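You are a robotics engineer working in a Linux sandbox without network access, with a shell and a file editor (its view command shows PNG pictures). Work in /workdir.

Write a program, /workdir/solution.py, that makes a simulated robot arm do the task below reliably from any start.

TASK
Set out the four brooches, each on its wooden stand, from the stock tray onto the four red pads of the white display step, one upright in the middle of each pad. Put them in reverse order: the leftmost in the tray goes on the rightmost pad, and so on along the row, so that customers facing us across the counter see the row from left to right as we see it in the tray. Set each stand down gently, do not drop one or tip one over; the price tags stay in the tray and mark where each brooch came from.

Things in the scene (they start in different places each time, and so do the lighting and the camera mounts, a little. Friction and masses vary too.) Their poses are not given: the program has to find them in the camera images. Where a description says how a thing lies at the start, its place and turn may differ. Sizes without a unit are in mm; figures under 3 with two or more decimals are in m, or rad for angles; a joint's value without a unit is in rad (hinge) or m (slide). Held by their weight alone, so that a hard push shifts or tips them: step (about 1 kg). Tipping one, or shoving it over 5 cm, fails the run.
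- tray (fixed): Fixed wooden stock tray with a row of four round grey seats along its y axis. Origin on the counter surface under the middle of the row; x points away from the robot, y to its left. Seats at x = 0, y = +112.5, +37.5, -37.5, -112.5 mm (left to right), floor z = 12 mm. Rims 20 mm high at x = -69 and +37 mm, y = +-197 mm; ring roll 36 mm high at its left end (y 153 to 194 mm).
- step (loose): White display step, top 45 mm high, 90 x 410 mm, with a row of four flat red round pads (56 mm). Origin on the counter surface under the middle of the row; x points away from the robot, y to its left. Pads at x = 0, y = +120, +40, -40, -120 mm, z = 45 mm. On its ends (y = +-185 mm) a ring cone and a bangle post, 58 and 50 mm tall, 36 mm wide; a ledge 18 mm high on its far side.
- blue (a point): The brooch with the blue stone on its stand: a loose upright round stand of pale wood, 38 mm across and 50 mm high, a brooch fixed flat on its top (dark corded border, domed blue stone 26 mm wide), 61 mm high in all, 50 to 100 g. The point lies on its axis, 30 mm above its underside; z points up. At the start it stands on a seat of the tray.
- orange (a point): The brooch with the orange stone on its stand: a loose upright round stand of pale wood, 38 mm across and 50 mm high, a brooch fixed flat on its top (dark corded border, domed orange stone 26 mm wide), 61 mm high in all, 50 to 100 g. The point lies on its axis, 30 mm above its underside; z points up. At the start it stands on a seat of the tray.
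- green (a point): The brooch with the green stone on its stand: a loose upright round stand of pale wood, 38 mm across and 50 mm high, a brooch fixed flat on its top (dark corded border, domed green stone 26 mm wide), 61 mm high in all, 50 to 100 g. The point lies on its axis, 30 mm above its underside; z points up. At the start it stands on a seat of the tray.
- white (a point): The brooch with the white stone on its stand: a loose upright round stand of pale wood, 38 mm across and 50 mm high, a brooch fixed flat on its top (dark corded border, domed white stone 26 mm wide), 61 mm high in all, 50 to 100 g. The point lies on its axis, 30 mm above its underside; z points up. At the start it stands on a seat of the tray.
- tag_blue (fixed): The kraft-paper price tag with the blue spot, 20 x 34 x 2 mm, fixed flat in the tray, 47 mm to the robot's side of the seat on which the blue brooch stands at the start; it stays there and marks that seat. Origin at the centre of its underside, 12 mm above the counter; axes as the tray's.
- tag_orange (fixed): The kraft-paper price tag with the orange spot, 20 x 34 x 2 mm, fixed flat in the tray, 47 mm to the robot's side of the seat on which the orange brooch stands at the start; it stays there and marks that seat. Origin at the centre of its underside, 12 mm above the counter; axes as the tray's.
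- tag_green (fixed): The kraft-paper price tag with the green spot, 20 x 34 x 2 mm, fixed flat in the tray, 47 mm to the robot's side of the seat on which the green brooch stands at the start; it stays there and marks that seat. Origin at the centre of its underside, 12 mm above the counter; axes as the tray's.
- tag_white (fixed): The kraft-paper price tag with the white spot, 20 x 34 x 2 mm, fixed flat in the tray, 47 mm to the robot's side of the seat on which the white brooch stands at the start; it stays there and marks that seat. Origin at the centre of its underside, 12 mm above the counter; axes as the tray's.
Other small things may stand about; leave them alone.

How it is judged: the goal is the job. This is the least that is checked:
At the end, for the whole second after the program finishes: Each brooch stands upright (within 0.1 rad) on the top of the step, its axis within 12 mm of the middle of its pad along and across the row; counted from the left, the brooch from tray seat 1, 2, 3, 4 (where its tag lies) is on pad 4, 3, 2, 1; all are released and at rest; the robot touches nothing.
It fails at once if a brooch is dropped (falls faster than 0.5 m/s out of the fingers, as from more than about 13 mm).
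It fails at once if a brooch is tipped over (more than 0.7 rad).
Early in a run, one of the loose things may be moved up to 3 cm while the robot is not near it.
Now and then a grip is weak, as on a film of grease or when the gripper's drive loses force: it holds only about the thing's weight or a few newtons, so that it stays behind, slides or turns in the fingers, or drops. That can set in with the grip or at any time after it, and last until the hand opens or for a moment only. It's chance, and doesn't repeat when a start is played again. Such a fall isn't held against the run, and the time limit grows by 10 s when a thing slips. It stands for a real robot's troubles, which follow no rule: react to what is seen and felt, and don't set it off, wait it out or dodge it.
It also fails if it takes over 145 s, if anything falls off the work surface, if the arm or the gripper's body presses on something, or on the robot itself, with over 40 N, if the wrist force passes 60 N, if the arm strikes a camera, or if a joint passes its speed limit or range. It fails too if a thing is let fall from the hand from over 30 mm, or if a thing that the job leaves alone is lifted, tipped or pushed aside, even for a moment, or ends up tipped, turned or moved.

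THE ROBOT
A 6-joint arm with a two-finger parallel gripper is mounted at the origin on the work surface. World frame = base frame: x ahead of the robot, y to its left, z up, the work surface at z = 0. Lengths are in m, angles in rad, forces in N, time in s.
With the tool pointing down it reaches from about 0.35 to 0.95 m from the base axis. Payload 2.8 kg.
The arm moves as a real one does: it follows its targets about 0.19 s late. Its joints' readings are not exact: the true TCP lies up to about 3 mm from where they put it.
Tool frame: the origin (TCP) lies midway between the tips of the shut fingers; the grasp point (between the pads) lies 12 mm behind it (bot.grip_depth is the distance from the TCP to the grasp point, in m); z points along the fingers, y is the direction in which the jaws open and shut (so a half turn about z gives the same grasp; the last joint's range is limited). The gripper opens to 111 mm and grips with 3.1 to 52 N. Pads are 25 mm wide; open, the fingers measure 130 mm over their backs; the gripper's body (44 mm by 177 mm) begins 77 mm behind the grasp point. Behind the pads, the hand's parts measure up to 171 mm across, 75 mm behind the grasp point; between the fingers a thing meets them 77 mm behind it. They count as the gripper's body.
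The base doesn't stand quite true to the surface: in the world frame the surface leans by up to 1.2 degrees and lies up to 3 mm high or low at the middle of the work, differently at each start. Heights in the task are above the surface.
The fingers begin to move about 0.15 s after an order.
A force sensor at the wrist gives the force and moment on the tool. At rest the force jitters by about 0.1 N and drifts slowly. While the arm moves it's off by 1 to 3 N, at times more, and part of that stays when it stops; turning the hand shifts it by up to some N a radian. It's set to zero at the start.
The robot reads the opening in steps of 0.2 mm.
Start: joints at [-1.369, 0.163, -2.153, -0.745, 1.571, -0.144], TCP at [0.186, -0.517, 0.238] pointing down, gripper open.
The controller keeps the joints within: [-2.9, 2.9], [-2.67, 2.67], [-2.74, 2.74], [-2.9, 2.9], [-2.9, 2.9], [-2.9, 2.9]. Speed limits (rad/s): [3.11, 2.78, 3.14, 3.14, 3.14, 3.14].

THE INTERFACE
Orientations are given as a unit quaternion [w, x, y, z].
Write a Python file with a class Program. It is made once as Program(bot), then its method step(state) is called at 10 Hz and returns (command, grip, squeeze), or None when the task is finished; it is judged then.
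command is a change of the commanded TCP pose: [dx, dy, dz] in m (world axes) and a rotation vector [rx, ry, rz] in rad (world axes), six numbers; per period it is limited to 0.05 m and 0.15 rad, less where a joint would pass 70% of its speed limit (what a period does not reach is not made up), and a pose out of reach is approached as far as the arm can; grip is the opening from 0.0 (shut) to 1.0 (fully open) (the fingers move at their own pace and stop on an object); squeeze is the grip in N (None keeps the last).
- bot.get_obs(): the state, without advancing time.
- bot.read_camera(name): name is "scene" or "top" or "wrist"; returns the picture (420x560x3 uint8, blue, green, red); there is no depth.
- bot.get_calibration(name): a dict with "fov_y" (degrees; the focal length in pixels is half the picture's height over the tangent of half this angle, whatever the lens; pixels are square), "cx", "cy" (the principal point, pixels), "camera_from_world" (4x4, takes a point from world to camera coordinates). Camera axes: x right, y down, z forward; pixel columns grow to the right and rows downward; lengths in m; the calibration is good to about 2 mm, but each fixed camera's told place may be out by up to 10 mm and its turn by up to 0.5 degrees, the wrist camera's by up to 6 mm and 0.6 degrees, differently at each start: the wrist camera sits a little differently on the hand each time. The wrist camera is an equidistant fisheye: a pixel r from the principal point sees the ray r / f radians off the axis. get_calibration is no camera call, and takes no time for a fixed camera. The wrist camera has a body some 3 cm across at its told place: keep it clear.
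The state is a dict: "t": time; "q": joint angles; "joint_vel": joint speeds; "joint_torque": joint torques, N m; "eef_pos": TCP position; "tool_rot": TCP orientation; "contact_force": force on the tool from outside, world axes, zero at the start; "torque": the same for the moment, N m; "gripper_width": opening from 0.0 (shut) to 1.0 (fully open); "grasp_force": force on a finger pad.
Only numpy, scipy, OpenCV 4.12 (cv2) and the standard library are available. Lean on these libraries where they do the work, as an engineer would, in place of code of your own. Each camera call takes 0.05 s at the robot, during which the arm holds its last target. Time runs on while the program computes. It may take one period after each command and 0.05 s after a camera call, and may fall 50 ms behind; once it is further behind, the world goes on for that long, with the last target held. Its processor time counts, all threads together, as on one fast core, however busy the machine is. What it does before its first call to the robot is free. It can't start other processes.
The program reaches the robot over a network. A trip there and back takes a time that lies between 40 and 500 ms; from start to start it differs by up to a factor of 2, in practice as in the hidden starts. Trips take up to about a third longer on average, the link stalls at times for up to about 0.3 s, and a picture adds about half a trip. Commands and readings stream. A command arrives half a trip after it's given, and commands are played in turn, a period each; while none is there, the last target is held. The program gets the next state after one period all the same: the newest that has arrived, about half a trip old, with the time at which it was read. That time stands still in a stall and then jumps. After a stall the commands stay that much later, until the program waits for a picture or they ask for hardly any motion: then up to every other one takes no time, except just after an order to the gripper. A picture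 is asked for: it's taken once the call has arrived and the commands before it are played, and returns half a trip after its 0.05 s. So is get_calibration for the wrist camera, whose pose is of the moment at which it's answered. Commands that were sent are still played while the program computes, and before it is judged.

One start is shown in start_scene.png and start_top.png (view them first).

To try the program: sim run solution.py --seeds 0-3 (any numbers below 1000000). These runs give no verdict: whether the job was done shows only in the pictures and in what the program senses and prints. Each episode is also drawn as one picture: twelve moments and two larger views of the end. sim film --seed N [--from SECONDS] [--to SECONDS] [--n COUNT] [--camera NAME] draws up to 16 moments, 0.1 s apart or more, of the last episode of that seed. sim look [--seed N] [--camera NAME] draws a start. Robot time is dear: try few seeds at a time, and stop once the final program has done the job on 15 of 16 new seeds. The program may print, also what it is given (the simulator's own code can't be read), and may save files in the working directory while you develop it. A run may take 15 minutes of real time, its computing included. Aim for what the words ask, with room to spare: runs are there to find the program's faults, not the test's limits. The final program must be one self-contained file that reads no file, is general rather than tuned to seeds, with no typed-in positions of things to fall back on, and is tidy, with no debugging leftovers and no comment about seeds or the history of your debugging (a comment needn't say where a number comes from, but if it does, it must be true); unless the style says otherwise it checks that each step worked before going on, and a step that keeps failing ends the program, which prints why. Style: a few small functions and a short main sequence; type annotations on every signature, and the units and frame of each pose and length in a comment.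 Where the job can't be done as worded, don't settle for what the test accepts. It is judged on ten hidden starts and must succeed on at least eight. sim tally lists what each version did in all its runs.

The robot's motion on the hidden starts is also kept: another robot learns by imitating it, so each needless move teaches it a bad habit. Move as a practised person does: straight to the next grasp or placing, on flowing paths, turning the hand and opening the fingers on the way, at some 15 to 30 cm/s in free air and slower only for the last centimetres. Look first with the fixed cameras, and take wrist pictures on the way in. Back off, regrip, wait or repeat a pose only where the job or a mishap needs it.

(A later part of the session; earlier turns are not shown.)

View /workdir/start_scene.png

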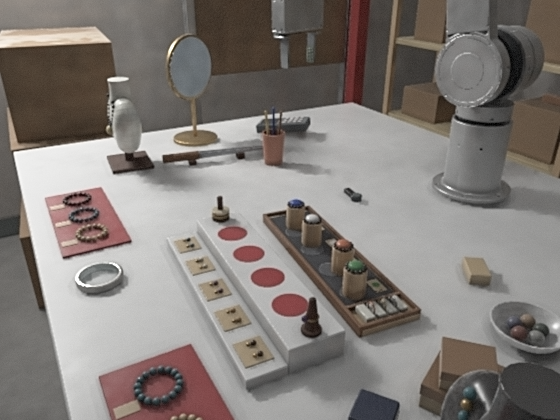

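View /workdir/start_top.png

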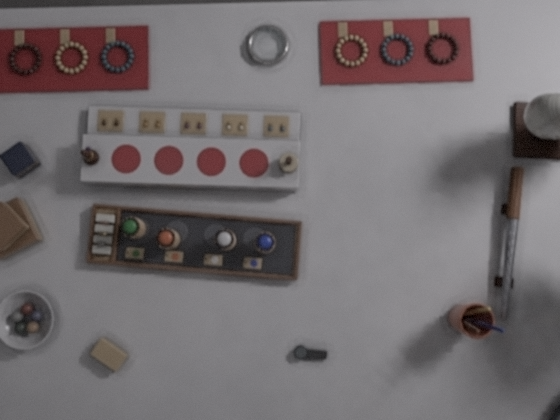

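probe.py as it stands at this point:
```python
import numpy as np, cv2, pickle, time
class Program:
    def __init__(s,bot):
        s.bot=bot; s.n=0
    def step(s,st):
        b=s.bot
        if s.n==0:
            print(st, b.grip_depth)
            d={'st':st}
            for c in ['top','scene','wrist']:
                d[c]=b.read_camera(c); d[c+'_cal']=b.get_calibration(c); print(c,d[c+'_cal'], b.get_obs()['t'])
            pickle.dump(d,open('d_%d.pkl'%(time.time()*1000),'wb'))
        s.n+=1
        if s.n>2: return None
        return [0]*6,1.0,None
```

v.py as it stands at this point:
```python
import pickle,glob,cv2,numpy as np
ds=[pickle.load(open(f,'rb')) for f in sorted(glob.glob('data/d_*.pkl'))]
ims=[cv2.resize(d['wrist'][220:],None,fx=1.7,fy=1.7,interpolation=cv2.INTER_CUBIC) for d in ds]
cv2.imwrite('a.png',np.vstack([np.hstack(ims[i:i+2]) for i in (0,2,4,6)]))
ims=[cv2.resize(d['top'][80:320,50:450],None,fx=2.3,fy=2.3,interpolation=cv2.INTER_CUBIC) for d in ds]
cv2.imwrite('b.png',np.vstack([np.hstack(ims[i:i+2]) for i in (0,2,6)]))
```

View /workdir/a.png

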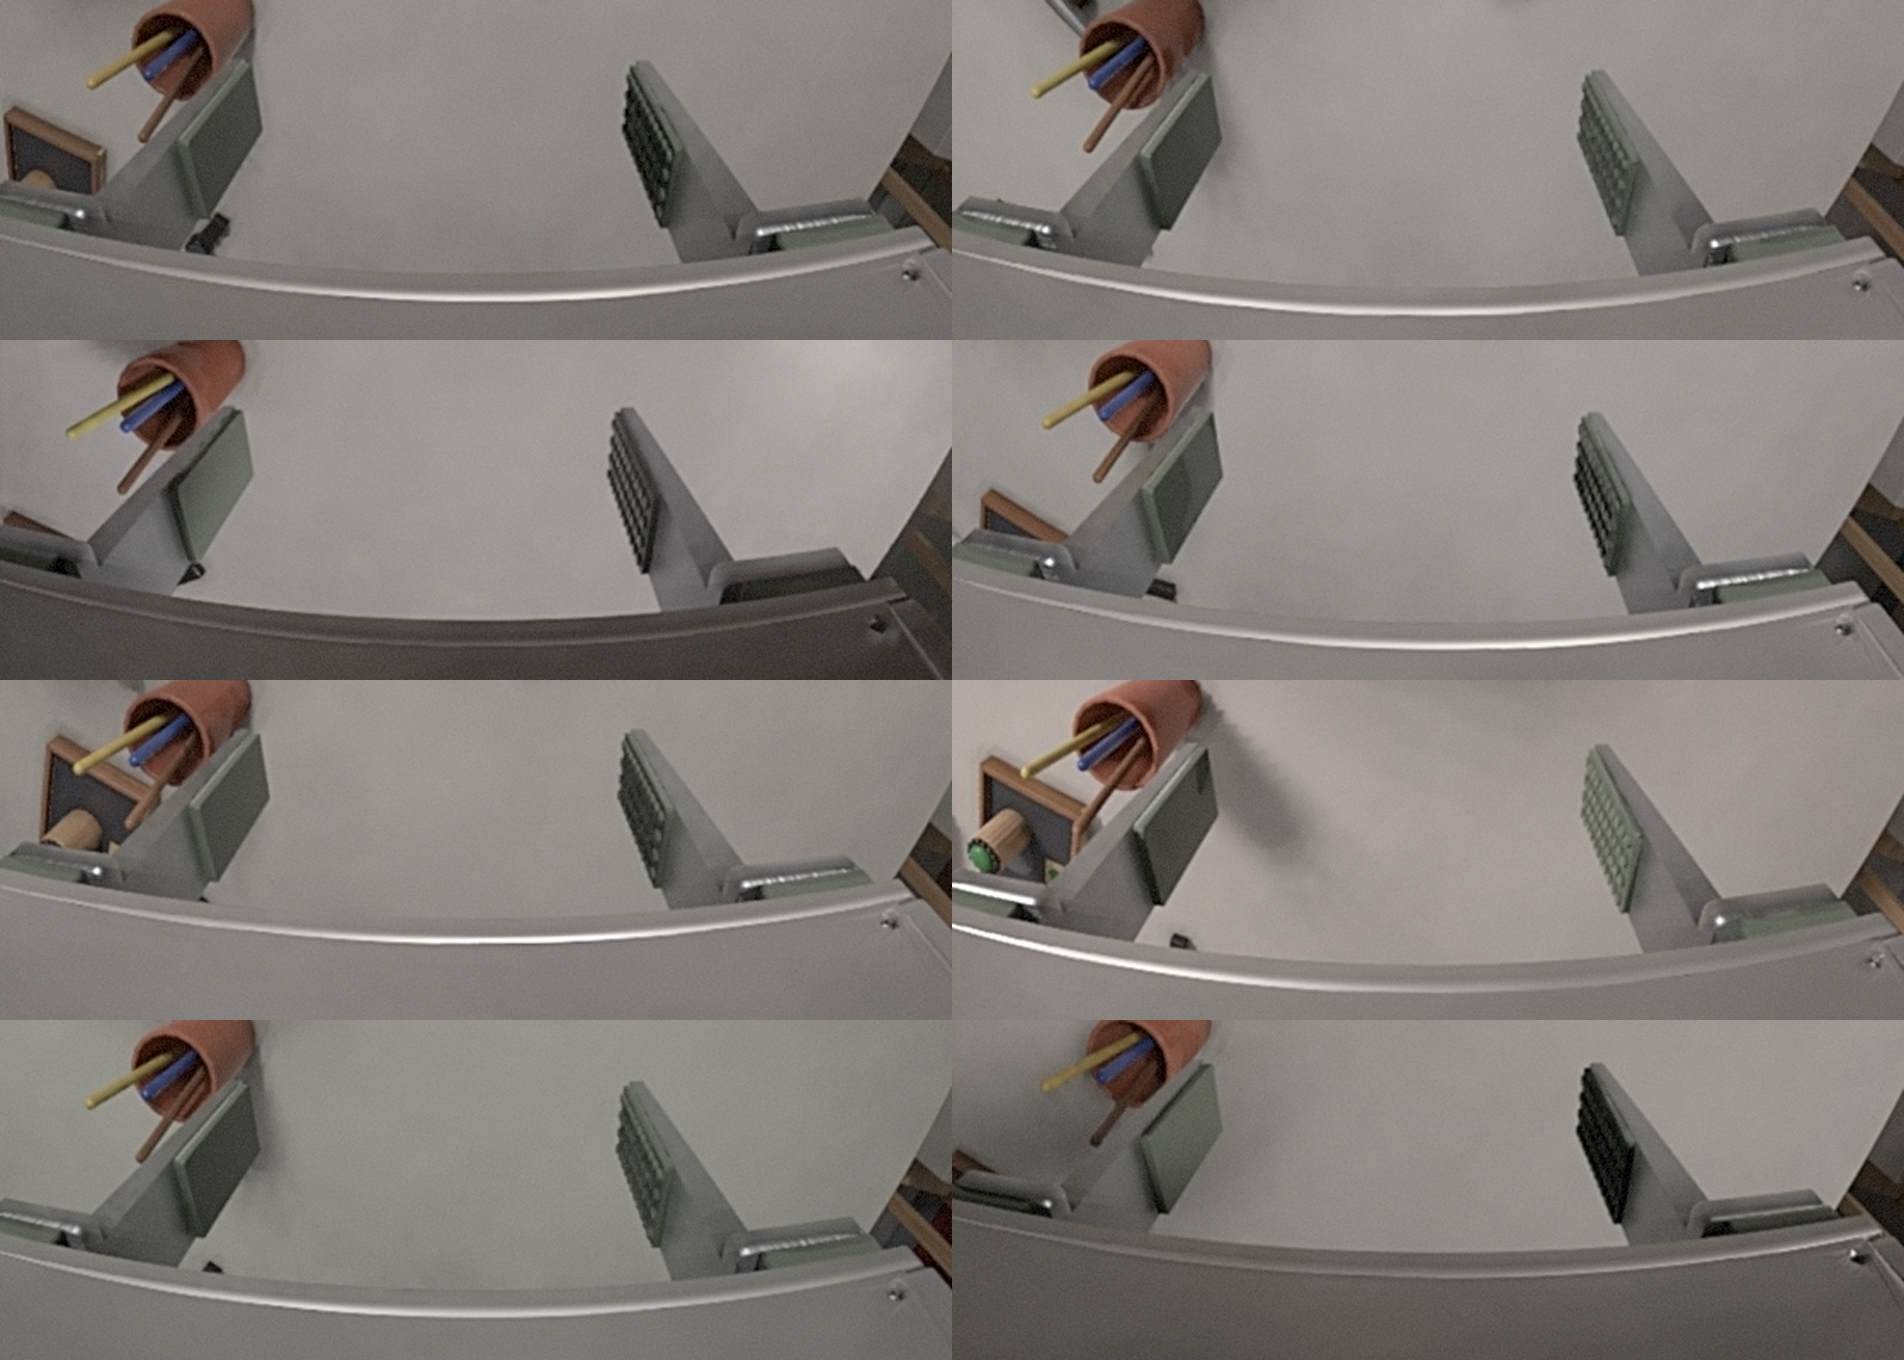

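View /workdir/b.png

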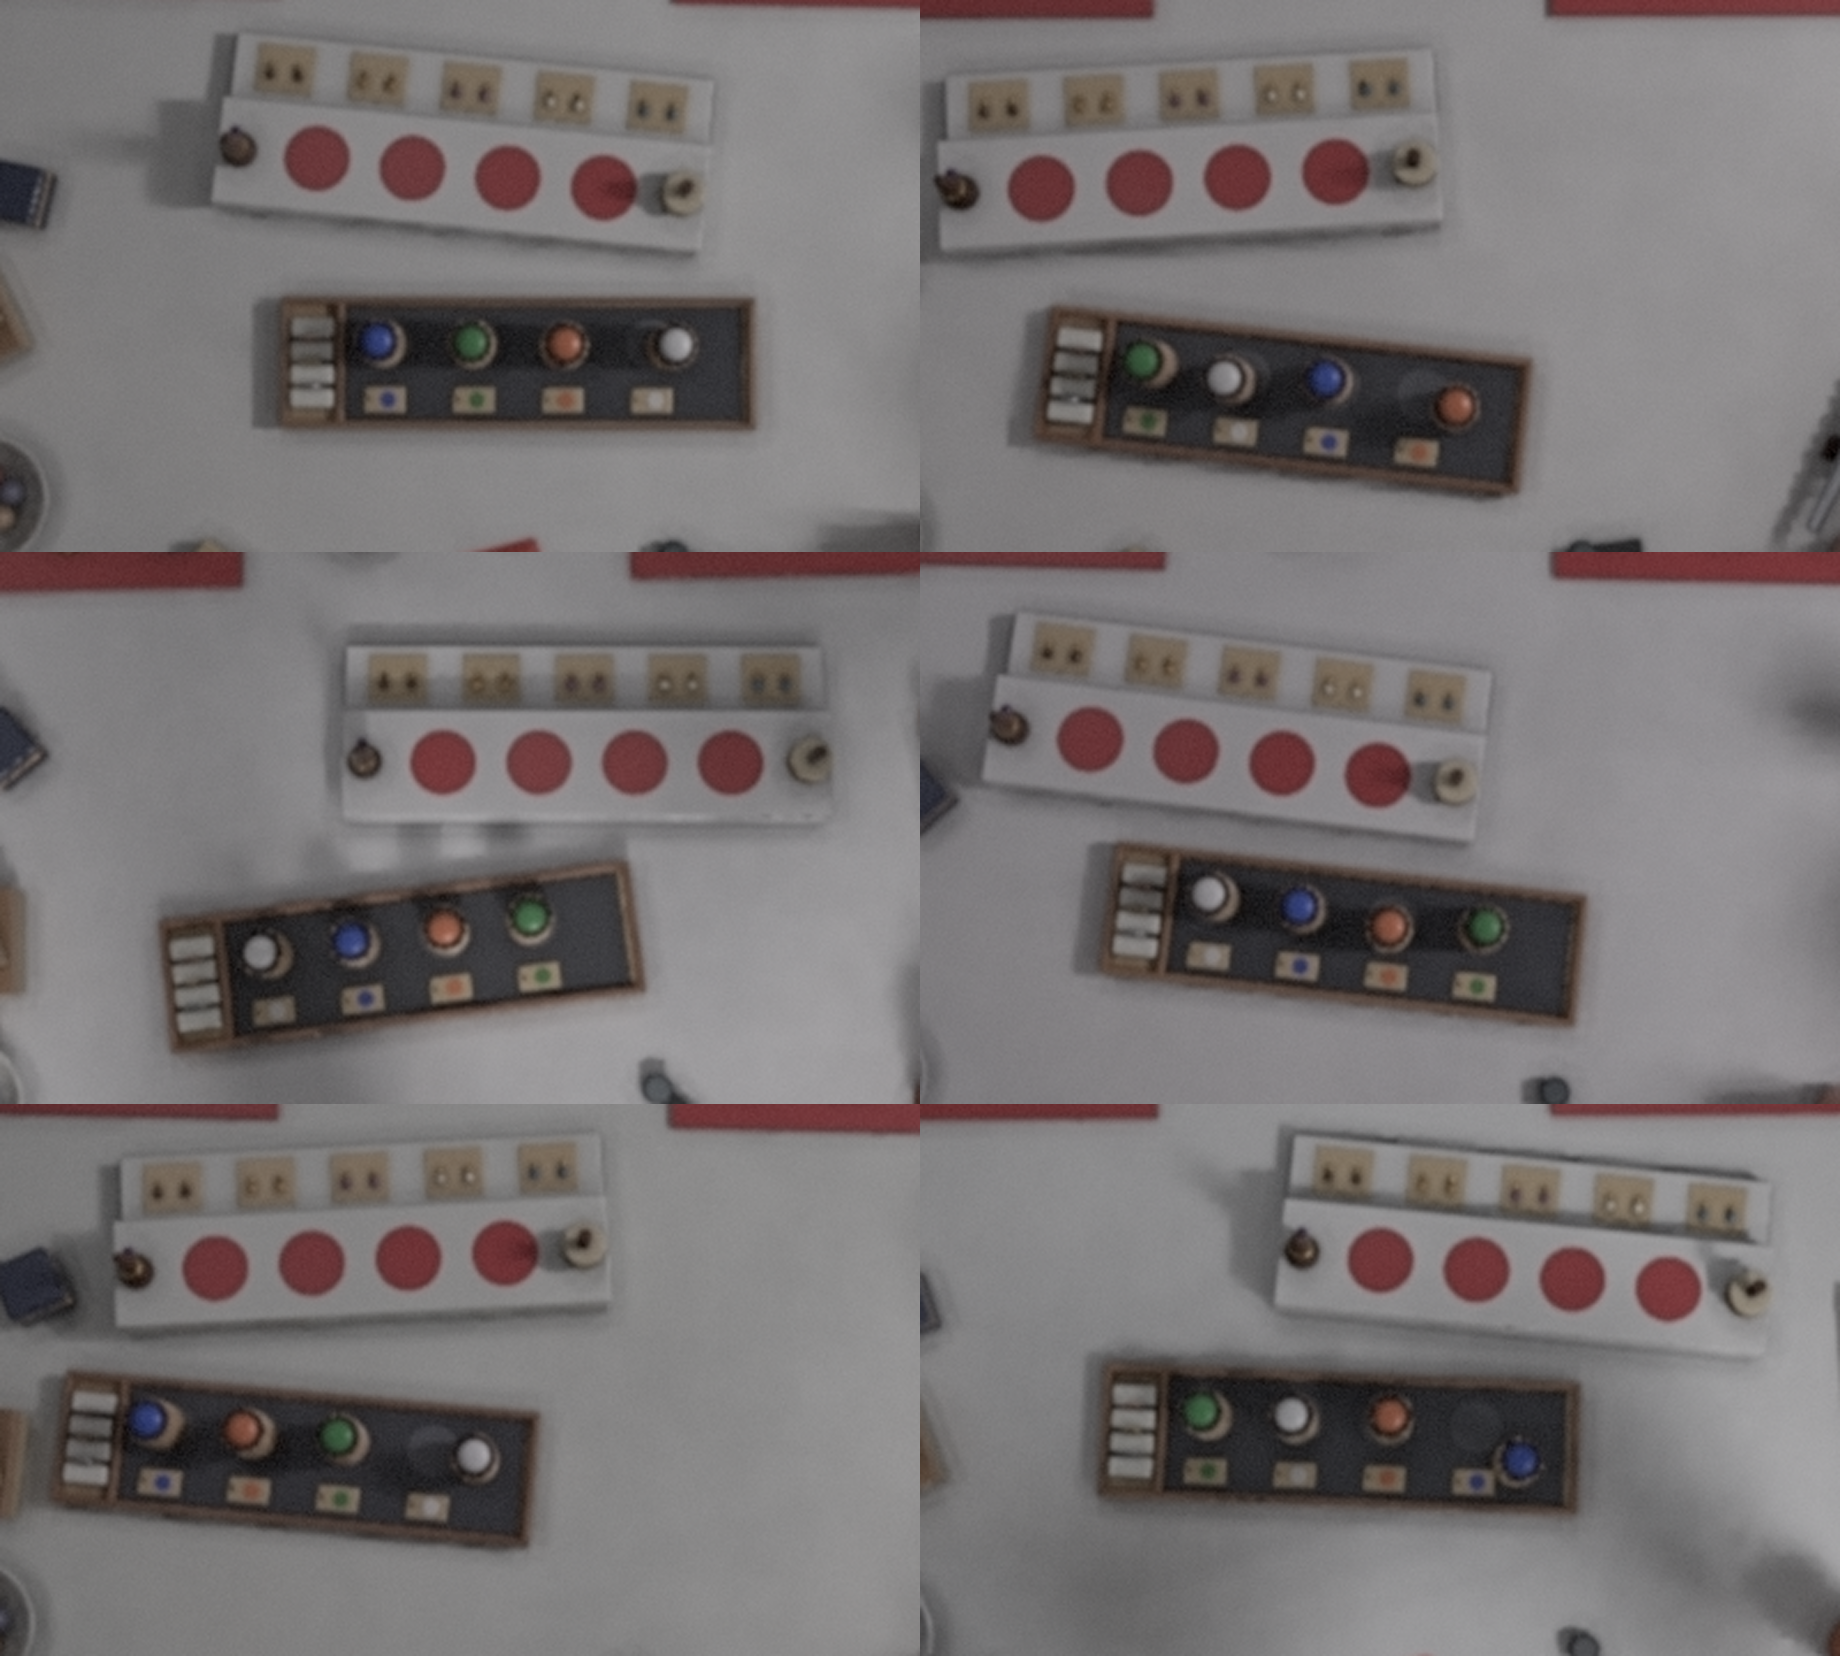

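```bash
cd /workdir; cat > geo.py <<'E'
import numpy as np, cv2
from scipy.spatial.transform import Rotation as R
def proj(cal,T,P,fish):
    p=P@T[:3,:3].T+T[:3,3]; f=210/np.tan(np.radians(cal['fov_y'])/2)
    if fish:
        r=np.hypot(p[...,0],p[...,1]); k=np.arctan2(r,p[...,2])/np.maximum(r,1e-9)
    else: k=1/p[...,2]
    return p[...,:2]*(f*k)[...,None]+[cal['cx'],cal['cy']]
def back(cal,T,uv,z,fish):
    f=210/np.tan(np.radians(cal['fov_y'])/2); a=(np.array(uv,float)-[cal['cx'],cal['cy']])/f
    r=np.linalg.norm(a); d=np.r_[a*np.sin(r)/r,np.cos(r)] if fish else np.r_[a,1]
    W=np.linalg.inv(T); d=W[:3,:3]@d; return W[:3,3]+d*(z-W[2,3])/d[2]
def tool(st):
    T=np.eye(4);T[:3,:3]=R.from_quat(st['tool_rot'],scalar_first=True).as_matrix();T[:3,3]=st['eef_pos'];return T
E
cat geo.py > probe.py; cat >> probe.py <<'E'
import pickle,time
def down(y): return R.from_euler('z',y)*R.from_matrix([[0,-1,0],[-1,0,0],[0,0,-1]])
class Program:
    def __init__(s,bot):
        s.bot=bot; s.g=s.run(); s.grip=1.0; s.log=[]; s.pics=[]
    def step(s,st):
        s.st=st
        c=next(s.g,None)
        if c is None:
            pickle.dump((s.pics,s.log),open('data/e_%d.pkl'%(time.time()*1000),'wb')); return None
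        s.log.append((st,s.p.copy(),s.grip)); return c,s.grip,20.
    def go(s,p,yaw=0,v=.2,wait=8):
        p=np.array(p,float); rv=(down(yaw)*s.r.inv()).as_rotvec(); d=p-s.p
        n=int(max(np.linalg.norm(d)/v*15,np.linalg.norm(rv)/.07,3))
        u=np.linspace(0,1,n+1); u=3*u*u-2*u**3
        for k in np.diff(u):
            s.p=s.p+d*k; yield np.r_[d*k,rv*k]
        s.r=down(yaw)
        for _ in range(wait): yield np.zeros(6)
    def pic(s,n,c='wrist'):
        im=s.bot.read_camera(c); st=s.bot.get_obs(); cal=s.bot.get_calibration(c); s.pics.append((n,c,im,cal,st)); return im,cal
    def run(s):
        s.p=s.st['eef_pos'].copy(); s.r=R.from_quat(s.st['tool_rot'],scalar_first=True)
        s.pic('start'); s.pic('scene','scene'); im,cal=s.pic('top','top')
        def blue(im):
            i=im.astype(int); m=((i[...,0]-i[...,2]>40)&(i[...,0]>1.7*i[...,2])).astype(np.uint8)
            n,l,S,C=cv2.connectedComponentsWithStats(m); return C[1+np.argmax(S[1:,4])]
        b=back(cal,cal['camera_from_world'],blue(im),.067,False)
        i=im.astype(int); m=((i[...,2]>1.6*i[...,1])&(i[...,2]>60)&(i[...,0]>.9*i[...,1])).astype(np.uint8)
        n,l,S,C=cv2.connectedComponentsWithStats(m)
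        pads=np.array(sorted([back(cal,cal['camera_from_world'],c,.045,False) for a,c in zip(S,C) if 500<a[4]<850],key=lambda p:-p[1])); print(pads,b)
        c=pads.mean(0)
        yield from s.go([c[0]-.08,c[1]-.03,.22]); s.pic('over')
        for y in (0,-.8,-1.6,-2.4):
            yield from s.go([c[0],c[1],.17],y); s.pic('yaw')
        yield from s.go([c[0],c[1],.17],.7); s.pic('yaw')
        s.grip=.7
        yield from s.go([b[0],b[1],.095]); im,cal=s.pic('hover')
        b=back(cal,cal['camera_from_world'],blue(im),.067,True); print(b)
        yield from s.go([b[0],b[1],.032],v=.1); s.pic('low')
        s.grip=0
        for _ in range(15): yield np.zeros(6)
        s.pic('grasp')
        yield from s.go([b[0],b[1],.11],wait=0)
        p=pads[1]
        yield from s.go([p[0],p[1],.10]); s.pic('above'); s.pic('top','top'); s.pic('scene','scene')
        yield from s.go([p[0],p[1],.075],v=.05)
        f0=s.st['contact_force'][2]
        while s.st['contact_force'][2]-f0<3 and s.p[2]>.05:
            s.p=s.p-[0,0,.0006]; yield np.r_[0,0,-.0006,0,0,0]
        for _ in range(10): yield np.zeros(6)
        s.pic('down'); s.grip=.7
        for _ in range(10): yield np.zeros(6)
        s.pic('open')
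        yield from s.go([p[0],p[1],.14]); s.pic('up'); s.pic('top','top')
E
sim run probe.py --seeds 2-3
cat > v.py <<'E'
import pickle,glob,cv2,numpy as np
np.set_printoptions(precision=4,suppress=True,linewidth=160)
for k,f in enumerate(sorted(glob.glob('data/e_*'))):
    pics,log=pickle.load(open(f,'rb'))
    ims=[p[2] for p in pics[3:]]; ims+=[ims[0]*0]*(-len(ims)%4)
    cv2.imwrite('e%d.png'%k,np.vstack([np.hstack(ims[i:i+4]) for i in range(0,len(ims),4)]))
    if k==0:
      for st,p,g in log[-150:]: print('%.2f'%st['t'],p,st['eef_pos'],np.round(st['contact_force'],1),g,'%.1f %.1f'%(st['gripper_width']*111,st['grasp_force']))
E
python3 v.py
```

View /workdir/e0.png

View /workdir/e1.png

```text
seed 2: stopped at 27.56 s: the program stopped with an error, or used up its computing time (27.56 s)
  peaks (forces smoothed over 0.04 s; joint_speed as a share of its limit): {'wrist_N': 1.57, 'joint_speed': 0.32}
  printed:
    Traceback (most recent call last):
      File "/workdir/probe.py", line 22, in step
        c=next(s.g,None)
      File "/workdir/probe.py", line 53, in run
        b=back(cal,cal['camera_from_world'],blue(im),.067,True); print(b)
                                            ~~~~^^^^
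      File "/workdir/probe.py", line 41, in blue
        n,l,S,C=cv2.connectedComponentsWithStats(m); return C[1+np.argmax(S[1:,4])]
                                                                ~~~~~~~~~^^^^^^^^^
    ValueError: attempt to get argmax of an empty sequence
    [[0.6525475  0.24311816 0.045     ]
     [0.64373562 0.16266987 0.045     ]
     [0.63487253 0.08245141 0.045     ]
     [0.62602744 0.00215184 0.045     ]] [0.51363355 0.06387445 0.067     ]
seed 3: stopped at 25.91 s: the program stopped with an error, or used up its computing time (25.91 s)
  peaks (forces smoothed over 0.04 s; joint_speed as a share of its limit): {'wrist_N': 1.1, 'joint_speed': 0.33}
  printed:
    Traceback (most recent call last):
      File "/workdir/probe.py", line 22, in step
        c=next(s.g,None)
      File "/workdir/probe.py", line 53, in run
        b=back(cal,cal['camera_from_world'],blue(im),.067,True); print(b)
                                            ~~~~^^^^
      File "/workdir/probe.py", line 41, in blue
        n,l,S,C=cv2.connectedComponentsWithStats(m); return C[1+np.argmax(S[1:,4])]
                                                                ~~~~~~~~~^^^^^^^^^
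    ValueError: attempt to get argmax of an empty sequence
    [[ 0.65093492  0.14298797  0.045     ]
     [ 0.64434144  0.06282526  0.045     ]
     [ 0.63789152 -0.01708319  0.045     ]
     [ 0.63115183 -0.09734855  0.045     ]] [0.49795494 0.08538894 0.067     ]
seed 2 drawn, picture: /workdir/pics/film_10_2.png
seed 3 drawn, picture: /workdir/pics/film_10_3.png
2 run
```

```text
The path /workdir/e0.png does not exist. Please provide a valid path.
```

```text
The path /workdir/e1.png does not exist. Please provide a valid path.
```

```bash
cd /workdir; sed -i 's/(i\[...,0\]-i\[...,2\]>40)&(i\[...,0\]>1.7\*i\[...,2\])/(i[...,0]-i[...,2]>25)\&(i[...,0]>1.3*i[...,2])/' probe.py
python3 - <<'E'
s=open('probe.py').read()
s=s.replace("        c=next(s.g,None)\n","        try: c=next(s.g,None)\n        except Exception as e: print(e); c=None\n")
open('probe.py','w').write(s)
E
sim run probe.py --seeds 3; python3 v.py
```

View /workdir/e0.png

```text
seed 3: ran (27.21 s)
  peaks (forces smoothed over 0.04 s; joint_speed as a share of its limit): {'wrist_N': 1.1, 'joint_speed': 0.33}
  printed:
    [[ 0.65093492  0.14298797  0.045     ]
     [ 0.64434144  0.06282526  0.045     ]
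     [ 0.63789152 -0.01708319  0.045     ]
     [ 0.63115183 -0.09734855  0.045     ]] [0.49791189 0.08513399 0.067     ]
    attempt to get argmax of an empty sequence
seed 3 drawn, picture: /workdir/pics/film_11_3.png
1 run
6.09 [ 0.5611 -0.0072  0.22  ] [ 0.5573 -0.0127  0.2209] [-0.1 -0.2 -0.2] 1.0 111.0 0.0
6.19 [ 0.5611 -0.0072  0.22  ] [ 0.5593 -0.01    0.2207] [ 0.3 -0.3  0.1] 1.0 111.0 0.0
6.30 [ 0.5611 -0.0072  0.22  ] [ 0.5605 -0.0084  0.2206] [-0.1 -0.3  0. ] 1.0 111.0 0.0
6.37 [ 0.5611 -0.0072  0.22  ] [ 0.5608 -0.008   0.2207] [-0.1 -0.1 -0.4] 1.0 111.0 0.0
6.49 [ 0.5611 -0.0072  0.22  ] [ 0.561  -0.0078  0.2208] [ 0.  -0.3 -0.1] 1.0 111.0 0.0
6.58 [ 0.5611 -0.0072  0.22  ] [ 0.5611 -0.0078  0.2208] [-0.1 -0.1 -0.1] 1.0 111.0 0.0
6.68 [ 0.5655 -0.0055  0.2172] [ 0.5611 -0.0078  0.2207] [-0.2  0.1 -0. ] 1.0 111.0 0.0
7.47 [ 0.5769 -0.0012  0.2101] [ 0.5612 -0.0076  0.2207] [-0.1 -0.1 -0.1] 1.0 111.0 0.0
7.58 [0.5926 0.0047 0.2003] [ 0.5611 -0.0076  0.2206] [-0.1 -0.3 -0.1] 1.0 111.0 0.0
7.72 [0.6096 0.011  0.1897] [ 0.5611 -0.0076  0.2205] [-0.6 -0.5 -0. ] 1.0 111.0 0.0
7.82 [0.6252 0.0169 0.1799] [ 0.5626 -0.007   0.2198] [-0.4 -0.9  0.4] 1.0 111.0 0.0
7.92 [0.6366 0.0212 0.1728] [ 0.5657 -0.0053  0.2167] [-1.3 -0.4  0.5] 1.0 111.0 0.0
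8.01 [0.6411 0.0228 0.17  ] [ 0.5745 -0.0024  0.2127] [-0.5 -0.6  0.7] 1.0 111.0 0.0
8.11 [0.6411 0.0228 0.17  ] [0.5878 0.0025 0.2042] [ 0.2 -0.9  1.5] 1.0 111.0 0.0
8.21 [0.6411 0.0228 0.17  ] [0.6016 0.008  0.1932] [-2.  -1.  -1.4] 1.0 111.0 0.0
8.32 [0.6411 0.0228 0.17  ] [0.6166 0.0139 0.1826] [ 0.1 -0.8  0.6] 1.0 111.0 0.0
8.41 [0.6411 0.0228 0.17  ] [0.6274 0.0181 0.1747] [ 0.1 -1.3 -0.1] 1.0 111.0 0.0
8.49 [0.6411 0.0228 0.17  ] [0.6338 0.0207 0.1697] [ 0.6 -0.4 -1. ] 1.0 111.0 0.0
8.62 [0.6411 0.0228 0.17  ] [0.6385 0.0222 0.1689] [-0.1  0.1 -0.7] 1.0 111.0 0.0
8.72 [0.6411 0.0228 0.17  ] [0.6402 0.0222 0.1704] [-0.4 -0.  -0.6] 1.0 111.0 0.0
8.80 [0.6411 0.0228 0.17  ] [0.6407 0.0222 0.1709] [-0.4  0.2 -0.3] 1.0 111.0 0.0
8.89 [0.6411 0.0228 0.17  ] [0.6409 0.0222 0.1711] [-0.   0.1 -0.6] 1.0 111.0 0.0
9.63 [0.6411 0.0228 0.17  ] [0.6411 0.0223 0.1705] [-0.3  0.  -0.2] 1.0 111.0 0.0
9.72 [0.6411 0.0228 0.17  ] [0.6411 0.0224 0.1704] [-0.  -0.  -0.2] 1.0 111.0 0.0
9.88 [0.6411 0.0228 0.17  ] [0.6411 0.0223 0.1703] [-0.3 -0.2 -0.3] 1.0 111.0 0.0
9.97 [0.6411 0.0228 0.17  ] [0.6411 0.0223 0.1703] [ 0.  -0.6 -0.7] 1.0 111.0 0.0
10.07 [0.6411 0.0228 0.17  ] [0.6411 0.0224 0.1703] [ 0.5  0.8 -0.6] 1.0 111.0 0.0
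10.18 [0.6411 0.0228 0.17  ] [0.6411 0.0224 0.1704] [-0.7 -0.2 -0.3] 1.0 111.0 0.0
10.28 [0.6411 0.0228 0.17  ] [0.6411 0.0224 0.1703] [ 0.6 -0.9 -0.2] 1.0 111.0 0.0
10.38 [0.6411 0.0228 0.17  ] [0.6411 0.0224 0.1704] [-0.5  0.8 -0.4] 1.0 111.0 0.0
10.44 [0.6411 0.0228 0.17  ] [0.6411 0.0224 0.1703] [-1.7 -0.8 -1.4] 1.0 111.0 0.0
10.56 [0.6411 0.0228 0.17  ] [0.6411 0.0224 0.1703] [-0.1  0.7 -0.1] 1.0 111.0 0.0
10.65 [0.6411 0.0228 0.17  ] [0.6411 0.0224 0.1703] [-1.5 -0.3 -1.9] 1.0 111.0 0.0
10.75 [0.6411 0.0228 0.17  ] [0.6411 0.0224 0.1704] [ 0.4  0.6 -1.4] 1.0 111.0 0.0
10.84 [0.6411 0.0228 0.17  ] [0.6411 0.0224 0.1704] [-0.2  0.4 -1.2] 1.0 111.0 0.0
10.95 [0.6411 0.0228 0.17  ] [0.6411 0.0224 0.1703] [ 0.   0.2 -0.7] 1.0 111.0 0.0
11.07 [0.6411 0.0228 0.17  ] [0.6411 0.0224 0.1703] [-0.  -0.  -0.7] 1.0 111.0 0.0
11.16 [0.6411 0.0228 0.17  ] [0.6411 0.0224 0.1703] [-0.4 -0.1 -0.9] 1.0 111.0 0.0
11.24 [0.6411 0.0228 0.17  ] [0.6417 0.0223 0.1709] [-0.3 -0.1 -0.1] 1.0 111.0 0.0
11.34 [0.6411 0.0228 0.17  ] [0.6418 0.0223 0.171 ] [-0.2 -0.4 -0.5] 1.0 111.0 0.0
11.47 [0.6411 0.0228 0.17  ] [0.6418 0.0223 0.1709] [-0.3 -0.1 -0.6] 1.0 111.0 0.0
12.22 [0.6411 0.0228 0.17  ] [0.6417 0.0225 0.1709] [-0.4 -0.4 -0.7] 1.0 111.0 0.0
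12.29 [0.6411 0.0228 0.17  ] [0.6415 0.0225 0.1707] [-0.4 -0.1 -0.4] 1.0 111.0 0.0
12.42 [0.6411 0.0228 0.17  ] [0.6413 0.0225 0.1705] [ 0.  -0.2 -0.5] 1.0 111.0 0.0
12.53 [0.6411 0.0228 0.17  ] [0.6414 0.0225 0.1706] [-0.3 -0.3 -0.3] 1.0 111.0 0.0
12.63 [0.6411 0.0228 0.17  ] [0.6414 0.0225 0.1706] [ 0.3 -0.4 -0.4] 1.0 111.0 0.0
12.72 [0.6411 0.0228 0.17  ] [0.6414 0.0225 0.1706] [ 0.4  0.9 -0.1] 1.0 111.0 0.0
12.83 [0.6411 0.0228 0.17  ] [0.6414 0.0225 0.1706] [-0.5 -0.8 -0.6] 1.0 111.0 0.0
12.93 [0.6411 0.0228 0.17  ] [0.6414 0.0225 0.1706] [ 0.9  1.  -0.8] 1.0 111.0 0.0
12.97 [0.6411 0.0228 0.17  ] [0.6414 0.0225 0.1706] [ 0.6  0.6 -0.6] 1.0 111.0 0.0
13.11 [0.6411 0.0228 0.17  ] [0.6414 0.0225 0.1706] [-0.6 -0.5 -0.5] 1.0 111.0 0.0
13.23 [0.6411 0.0228 0.17  ] [0.6415 0.0228 0.1706] [-1.1 -0.3 -0.4] 1.0 111.0 0.0
13.32 [0.6411 0.0228 0.17  ] [0.6417 0.0161 0.1705] [-0.2 -0.1  2. ] 1.0 111.0 0.0
13.43 [0.6411 0.0228 0.17  ] [0.6389 0.0006 0.1685] [-0.6 -1.2  1.1] 1.0 111.0 0.0
13.53 [0.6411 0.0228 0.17  ] [ 0.6351 -0.0148  0.1679] [-0.2 -1.9 -3. ] 1.0 111.0 0.0
13.62 [0.6411 0.0228 0.17  ] [ 0.6342 -0.0233  0.1695] [-0.4 -1.9 -1.4] 1.0 111.0 0.0
13.73 [0.6411 0.0228 0.17  ] [ 0.6338 -0.0269  0.1705] [-0.2 -0.8 -0.2] 1.0 111.0 0.0
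13.83 [0.6411 0.0228 0.17  ] [ 0.6336 -0.0274  0.1704] [-0.  -0.1 -0.1] 1.0 111.0 0.0
13.93 [0.6411 0.0228 0.17  ] [ 0.6335 -0.0276  0.1703] [-0.3 -0.2 -0.2] 1.0 111.0 0.0
14.03 [0.6411 0.0228 0.17  ] [ 0.6335 -0.0278  0.1703] [-0.5 -0.1 -0.1] 1.0 111.0 0.0
14.80 [0.6411 0.0228 0.17  ] [ 0.6336 -0.0282  0.1711] [-0.2 -0.2 -0.3] 1.0 111.0 0.0
14.88 [0.6411 0.0228 0.17  ] [ 0.6336 -0.0282  0.1712] [-0.5 -0.  -0.5] 1.0 111.0 0.0
14.93 [0.6411 0.0228 0.17  ] [ 0.6336 -0.0282  0.1712] [-0.3 -0.1 -0.3] 1.0 111.0 0.0
14.93 [0.6411 0.0228 0.17  ] [ 0.6336 -0.0282  0.1712] [-0.3 -0.1 -0.3] 1.0 111.0 0.0
15.21 [0.6411 0.0228 0.17  ] [ 0.6321 -0.0346  0.1705] [-1.2  0.6 -0. ] 1.0 111.0 0.0
15.31 [0.6411 0.0228 0.17  ] [ 0.6304 -0.043   0.1707] [-0.9 -0.7 -0.4] 1.0 111.0 0.0
15.41 [0.6411 0.0228 0.17  ] [ 0.6288 -0.0502  0.1709] [ 0.8  2.  -0.6] 1.0 111.0 0.0
15.51 [0.6411 0.0228 0.17  ] [ 0.6245 -0.0653  0.1704] [ 1.8  0.6 -0.5] 1.0 111.0 0.0
15.61 [0.6411 0.0228 0.17  ] [ 0.6176 -0.0876  0.1703] [ 1.1  0.3 -1.7] 1.0 111.0 0.0
15.71 [0.6411 0.0228 0.17  ] [ 0.6082 -0.1137  0.1705] [ 2.3 -0.3 -0. ] 1.0 111.0 0.0
15.80 [0.6411 0.0228 0.17  ] [ 0.5977 -0.1385  0.1706] [ 1.1  0.  -1.9] 1.0 111.0 0.0
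15.90 [0.6411 0.0228 0.17  ] [ 0.585  -0.1648  0.1708] [-0.4 -0.  -1.4] 1.0 111.0 0.0
16.01 [0.6411 0.0228 0.17  ] [ 0.571  -0.1902  0.1709] [-0.7 -1.8 -0.7] 1.0 111.0 0.0
16.10 [0.6411 0.0228 0.17  ] [ 0.5602 -0.2078  0.1711] [-1.8 -0.1 -2.8] 1.0 111.0 0.0
16.18 [0.6411 0.0228 0.17  ] [ 0.5525 -0.2198  0.1712] [ 0.3 -2.4 -0.5] 1.0 111.0 0.0
16.31 [0.6411 0.0228 0.17  ] [ 0.5463 -0.2289  0.1713] [-0.1 -0.9  0.3] 1.0 111.0 0.0
16.38 [0.6411 0.0228 0.17  ] [ 0.545  -0.2305  0.171 ] [-0.2 -0.6 -0.2] 1.0 111.0 0.0
16.50 [0.6411 0.0228 0.17  ] [ 0.5445 -0.2308  0.1708] [-0.2 -0.4 -0.2] 1.0 111.0 0.0
16.60 [0.6411 0.0228 0.17  ] [ 0.5444 -0.2308  0.1707] [-0.4 -0.  -0.5] 1.0 111.0 0.0
17.31 [0.6411 0.0228 0.17  ] [ 0.544  -0.2314  0.1706] [-0.   0.  -0.3] 1.0 111.0 0.0
17.43 [0.6411 0.0228 0.17  ] [ 0.544  -0.2314  0.1706] [-0.3 -0.2 -0.2] 1.0 111.0 0.0
17.52 [0.6411 0.0228 0.17  ] [ 0.5441 -0.2315  0.1706] [-0.2 -0.  -0.4] 1.0 111.0 0.0
17.63 [0.6411 0.0228 0.17  ] [ 0.5441 -0.2315  0.1709] [ 0.  -0.4 -0.3] 1.0 111.0 0.0
17.73 [0.6411 0.0228 0.17  ] [ 0.5442 -0.2315  0.1714] [ 0.3  0.1 -0.3] 1.0 111.0 0.0
17.82 [0.6411 0.0228 0.17  ] [ 0.5442 -0.2315  0.1715] [0.1 0.2 0.3] 1.0 111.0 0.0
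17.93 [0.6411 0.0228 0.17  ] [ 0.5421 -0.2301  0.1691] [-0.1  0.2 -0.8] 1.0 111.0 0.0
18.03 [0.6411 0.0228 0.17  ] [ 0.5425 -0.2303  0.1693] [-0.  -1.   0.4] 1.0 111.0 0.0
18.08 [0.6411 0.0228 0.17  ] [ 0.5426 -0.2305  0.1694] [-0.3 -0.3 -0.2] 1.0 111.0 0.0
18.23 [0.6411 0.0228 0.17  ] [ 0.5427 -0.2305  0.1695] [ 0.7 -0.6 -0. ] 1.0 111.0 0.0
18.33 [0.6411 0.0228 0.17  ] [ 0.5428 -0.2306  0.1696] [0.1 1.  0.6] 1.0 111.0 0.0
18.43 [0.6411 0.0228 0.17  ] [ 0.5425 -0.2312  0.1696] [-0.4  0.2  0.4] 1.0 111.0 0.0
18.52 [0.6411 0.0228 0.17  ] [ 0.5422 -0.2319  0.1696] [1.4 0.3 0.4] 1.0 111.0 0.0
18.58 [0.6411 0.0228 0.17  ] [ 0.542  -0.2324  0.1695] [ 0.3 -0.1 -0.7] 1.0 111.0 0.0
18.73 [0.6411 0.0228 0.17  ] [ 0.5413 -0.2341  0.1696] [ 0.6  0.4 -1.2] 1.0 111.0 0.0
18.83 [0.6411 0.0228 0.17  ] [ 0.541  -0.2349  0.1699] [ 0.1 -0.9  0. ] 1.0 111.0 0.0
18.93 [0.6411 0.0228 0.17  ] [ 0.5411 -0.235   0.1702] [ 0.4 -0.3  0.2] 1.0 111.0 0.0
19.03 [0.6411 0.0228 0.17  ] [ 0.5412 -0.2351  0.1707] [-0.2 -0.   0. ] 1.0 111.0 0.0
19.11 [0.6411 0.0228 0.17  ] [ 0.5413 -0.2352  0.1713] [-0.3 -0.  -0.5] 1.0 111.0 0.0
19.23 [0.6411 0.0228 0.17  ] [ 0.5415 -0.2353  0.1721] [-0.9 -1.3 -0.7] 1.0 111.0 0.0
19.33 [0.6411 0.0228 0.17  ] [ 0.5416 -0.2354  0.173 ] [-0.3 -0.7 -0.6] 1.0 111.0 0.0
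19.40 [0.6411 0.0228 0.17  ] [ 0.5417 -0.2355  0.1737] [ 0.7 -1.6 -0.9] 1.0 111.0 0.0
19.52 [0.6411 0.0228 0.17  ] [ 0.5419 -0.2356  0.1748] [ 1.9 -0.9 -0.8] 1.0 111.0 0.0
19.62 [0.6411 0.0228 0.17  ] [ 0.542  -0.2357  0.1752] [ 0.2 -0.4 -0.1] 1.0 111.0 0.0
19.73 [0.6411 0.0228 0.17  ] [ 0.5419 -0.2356  0.1749] [ 0.1 -0.6  0.4] 1.0 111.0 0.0
19.82 [0.6411 0.0228 0.17  ] [ 0.5419 -0.2356  0.1748] [ 1.2 -2.4  0.5] 1.0 111.0 0.0
19.93 [0.6411 0.0228 0.17  ] [ 0.5419 -0.2356  0.1748] [-1.8 -0.8  0.3] 1.0 111.0 0.0
20.03 [0.6411 0.0228 0.17  ] [ 0.5416 -0.2354  0.1745] [-1.   0.  -0.2] 1.0 111.0 0.0
20.12 [0.6411 0.0228 0.17  ] [ 0.5412 -0.2352  0.1743] [-0.4 -1.3 -1.6] 1.0 111.0 0.0
20.21 [0.6411 0.0228 0.17  ] [ 0.541  -0.2349  0.1743] [-0.9  0.1 -1.4] 1.0 111.0 0.0
20.33 [0.6411 0.0228 0.17  ] [ 0.5432 -0.2363  0.1764] [-0.7  0.3 -1.1] 1.0 111.0 0.0
20.38 [0.6411 0.0228 0.17  ] [ 0.5439 -0.2366  0.1771] [-0.  -1.6 -1.3] 1.0 111.0 0.0
20.51 [0.6411 0.0228 0.17  ] [ 0.5439 -0.2366  0.177 ] [-1.  -0.4  1.2] 1.0 111.0 0.0
20.63 [0.6411 0.0228 0.17  ] [ 0.5438 -0.2366  0.1769] [ 0.2  0.1 -1.2] 1.0 111.0 0.0
20.73 [0.6411 0.0228 0.17  ] [ 0.5439 -0.2365  0.1768] [-1.6 -0.6 -0.6] 1.0 111.0 0.0
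20.79 [0.6411 0.0228 0.17  ] [ 0.5438 -0.2365  0.1767] [-0.  -1.1 -1.3] 1.0 111.0 0.0
20.93 [0.6411 0.0228 0.17  ] [ 0.5439 -0.2365  0.1767] [1.  0.  0.8] 1.0 111.0 0.0
21.02 [0.6411 0.0228 0.17  ] [ 0.5439 -0.2365  0.1767] [-0.8  0.5 -0.9] 1.0 111.0 0.0
21.13 [0.6411 0.0228 0.17  ] [ 0.5439 -0.2365  0.1768] [0.8 0.4 0. ] 1.0 111.0 0.0
21.23 [0.6411 0.0228 0.17  ] [ 0.5439 -0.2365  0.1769] [ 0.2  0.7 -0.5] 1.0 111.0 0.0
21.33 [0.6411 0.0228 0.17  ] [ 0.544  -0.2365  0.1771] [-0.4  0.4 -1.5] 1.0 111.0 0.0
21.43 [0.6411 0.0228 0.17  ] [ 0.5441 -0.2365  0.1773] [-0.5  0.9 -0.3] 1.0 111.0 0.0
21.49 [0.6411 0.0228 0.17  ] [ 0.5441 -0.2366  0.1772] [0.4 0.8 0.2] 1.0 111.0 0.0
21.63 [0.6411 0.0228 0.17  ] [ 0.544  -0.2365  0.1768] [-0.5 -0.1 -0.2] 1.0 111.0 0.0
21.69 [0.6411 0.0228 0.17  ] [ 0.544  -0.2365  0.1767] [0.  0.2 0.5] 1.0 111.0 0.0
21.83 [0.6411 0.0228 0.17  ] [ 0.544  -0.2361  0.1762] [-0.3 -0.7  0.4] 1.0 111.0 0.0
21.88 [0.6411 0.0228 0.17  ] [ 0.544  -0.2352  0.1753] [ 0.4  0.3 -0.3] 1.0 111.0 0.0
22.00 [0.6411 0.0228 0.17  ] [ 0.5439 -0.2332  0.1726] [ 0.1  0.3 -1.2] 1.0 111.0 0.0
22.12 [0.6411 0.0228 0.17  ] [ 0.544  -0.2321  0.1714] [-0.1 -0.6 -0.5] 1.0 111.0 0.0
22.23 [0.6411 0.0228 0.17  ] [ 0.5441 -0.2317  0.1711] [-0.1 -0.3 -0.2] 1.0 111.0 0.0
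22.32 [0.6411 0.0228 0.17  ] [ 0.5441 -0.2315  0.1711] [-0.1 -0.2 -0.1] 1.0 111.0 0.0
22.40 [0.6383 0.0241 0.1685] [ 0.5442 -0.2315  0.171 ] [-0.4 -0.1 -0.3] 0.7 111.0 0.0
23.21 [0.6305 0.0275 0.1644] [ 0.5441 -0.2315  0.1708] [-0.  -0.2 -0.1] 0.7 111.0 0.0
23.31 [0.6187 0.0326 0.1583] [ 0.5441 -0.2315  0.1708] [-0.2 -0.1 -0.2] 0.7 111.0 0.0
23.40 [0.604  0.039  0.1506] [ 0.5441 -0.2314  0.1708] [ 0.3 -0.3 -0.1] 0.7 111.0 0.0
23.51 [0.5872 0.0463 0.1418] [ 0.5427 -0.2307  0.1695] [-0.1 -0.5 -0.1] 0.7 109.0 0.0
23.59 [0.5695 0.054  0.1325] [ 0.539  -0.2289  0.1663] [ 0.4 -0.3 -0.7] 0.7 100.6 0.0
23.70 [0.5518 0.0617 0.1232] [ 0.5302 -0.2244  0.159 ] [-0.4 -0.7 -0.3] 0.7 87.5 0.0
23.80 [0.535  0.069  0.1144] [ 0.5212 -0.2198  0.1539] [ 0.8  1.2 -1. ] 0.7 79.1 0.0
23.89 [0.5203 0.0754 0.1067] [ 0.5105 -0.2139  0.1484] [2.  2.4 1.3] 0.7 77.8 0.0
24.01 [0.5085 0.0805 0.1006] [ 0.493  -0.2049  0.1393] [ 1.1  0.8 -0.4] 0.7 77.8 0.0
24.09 [0.5007 0.0839 0.0965] [ 0.479  -0.1988  0.1321] [ 0.9  1.  -1.2] 0.7 77.6 0.0
24.20 [0.4979 0.0851 0.095 ] [ 0.4601 -0.1909  0.1226] [ 1.3 -0.3 -0.8] 0.7 77.6 0.0
24.31 [0.4979 0.0851 0.095 ] [ 0.4421 -0.1832  0.1135] [ 0.4 -0.4 -1.7] 0.7 77.6 0.0
24.40 [0.4979 0.0851 0.095 ] [ 0.4284 -0.1774  0.1065] [-1.1 -0.  -0.1] 0.7 77.6 0.0
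24.48 [0.4979 0.0851 0.095 ] [ 0.4189 -0.1735  0.1021] [-1.7  0.  -0.3] 0.7 77.6 0.0
24.60 [0.4979 0.0851 0.095 ] [ 0.4079 -0.1688  0.0975] [-0.1 -0.1  1.1] 0.7 77.6 0.0
24.69 [0.4979 0.0851 0.095 ] [ 0.4039 -0.1674  0.096 ] [ 0.7 -0.6  0.4] 0.7 77.6 0.0
24.80 [0.4979 0.0851 0.095 ] [ 0.4021 -0.1679  0.0956] [-0.2 -0.3 -0.3] 0.7 77.6 0.0
24.90 [0.4979 0.0851 0.095 ] [ 0.4014 -0.1685  0.0955] [ 0.2 -0.  -0.2] 0.7 77.6 0.0
25.00 [0.4979 0.0851 0.095 ] [ 0.4011 -0.1688  0.0954] [-0.   0.3 -0.2] 0.7 77.6 0.0
```

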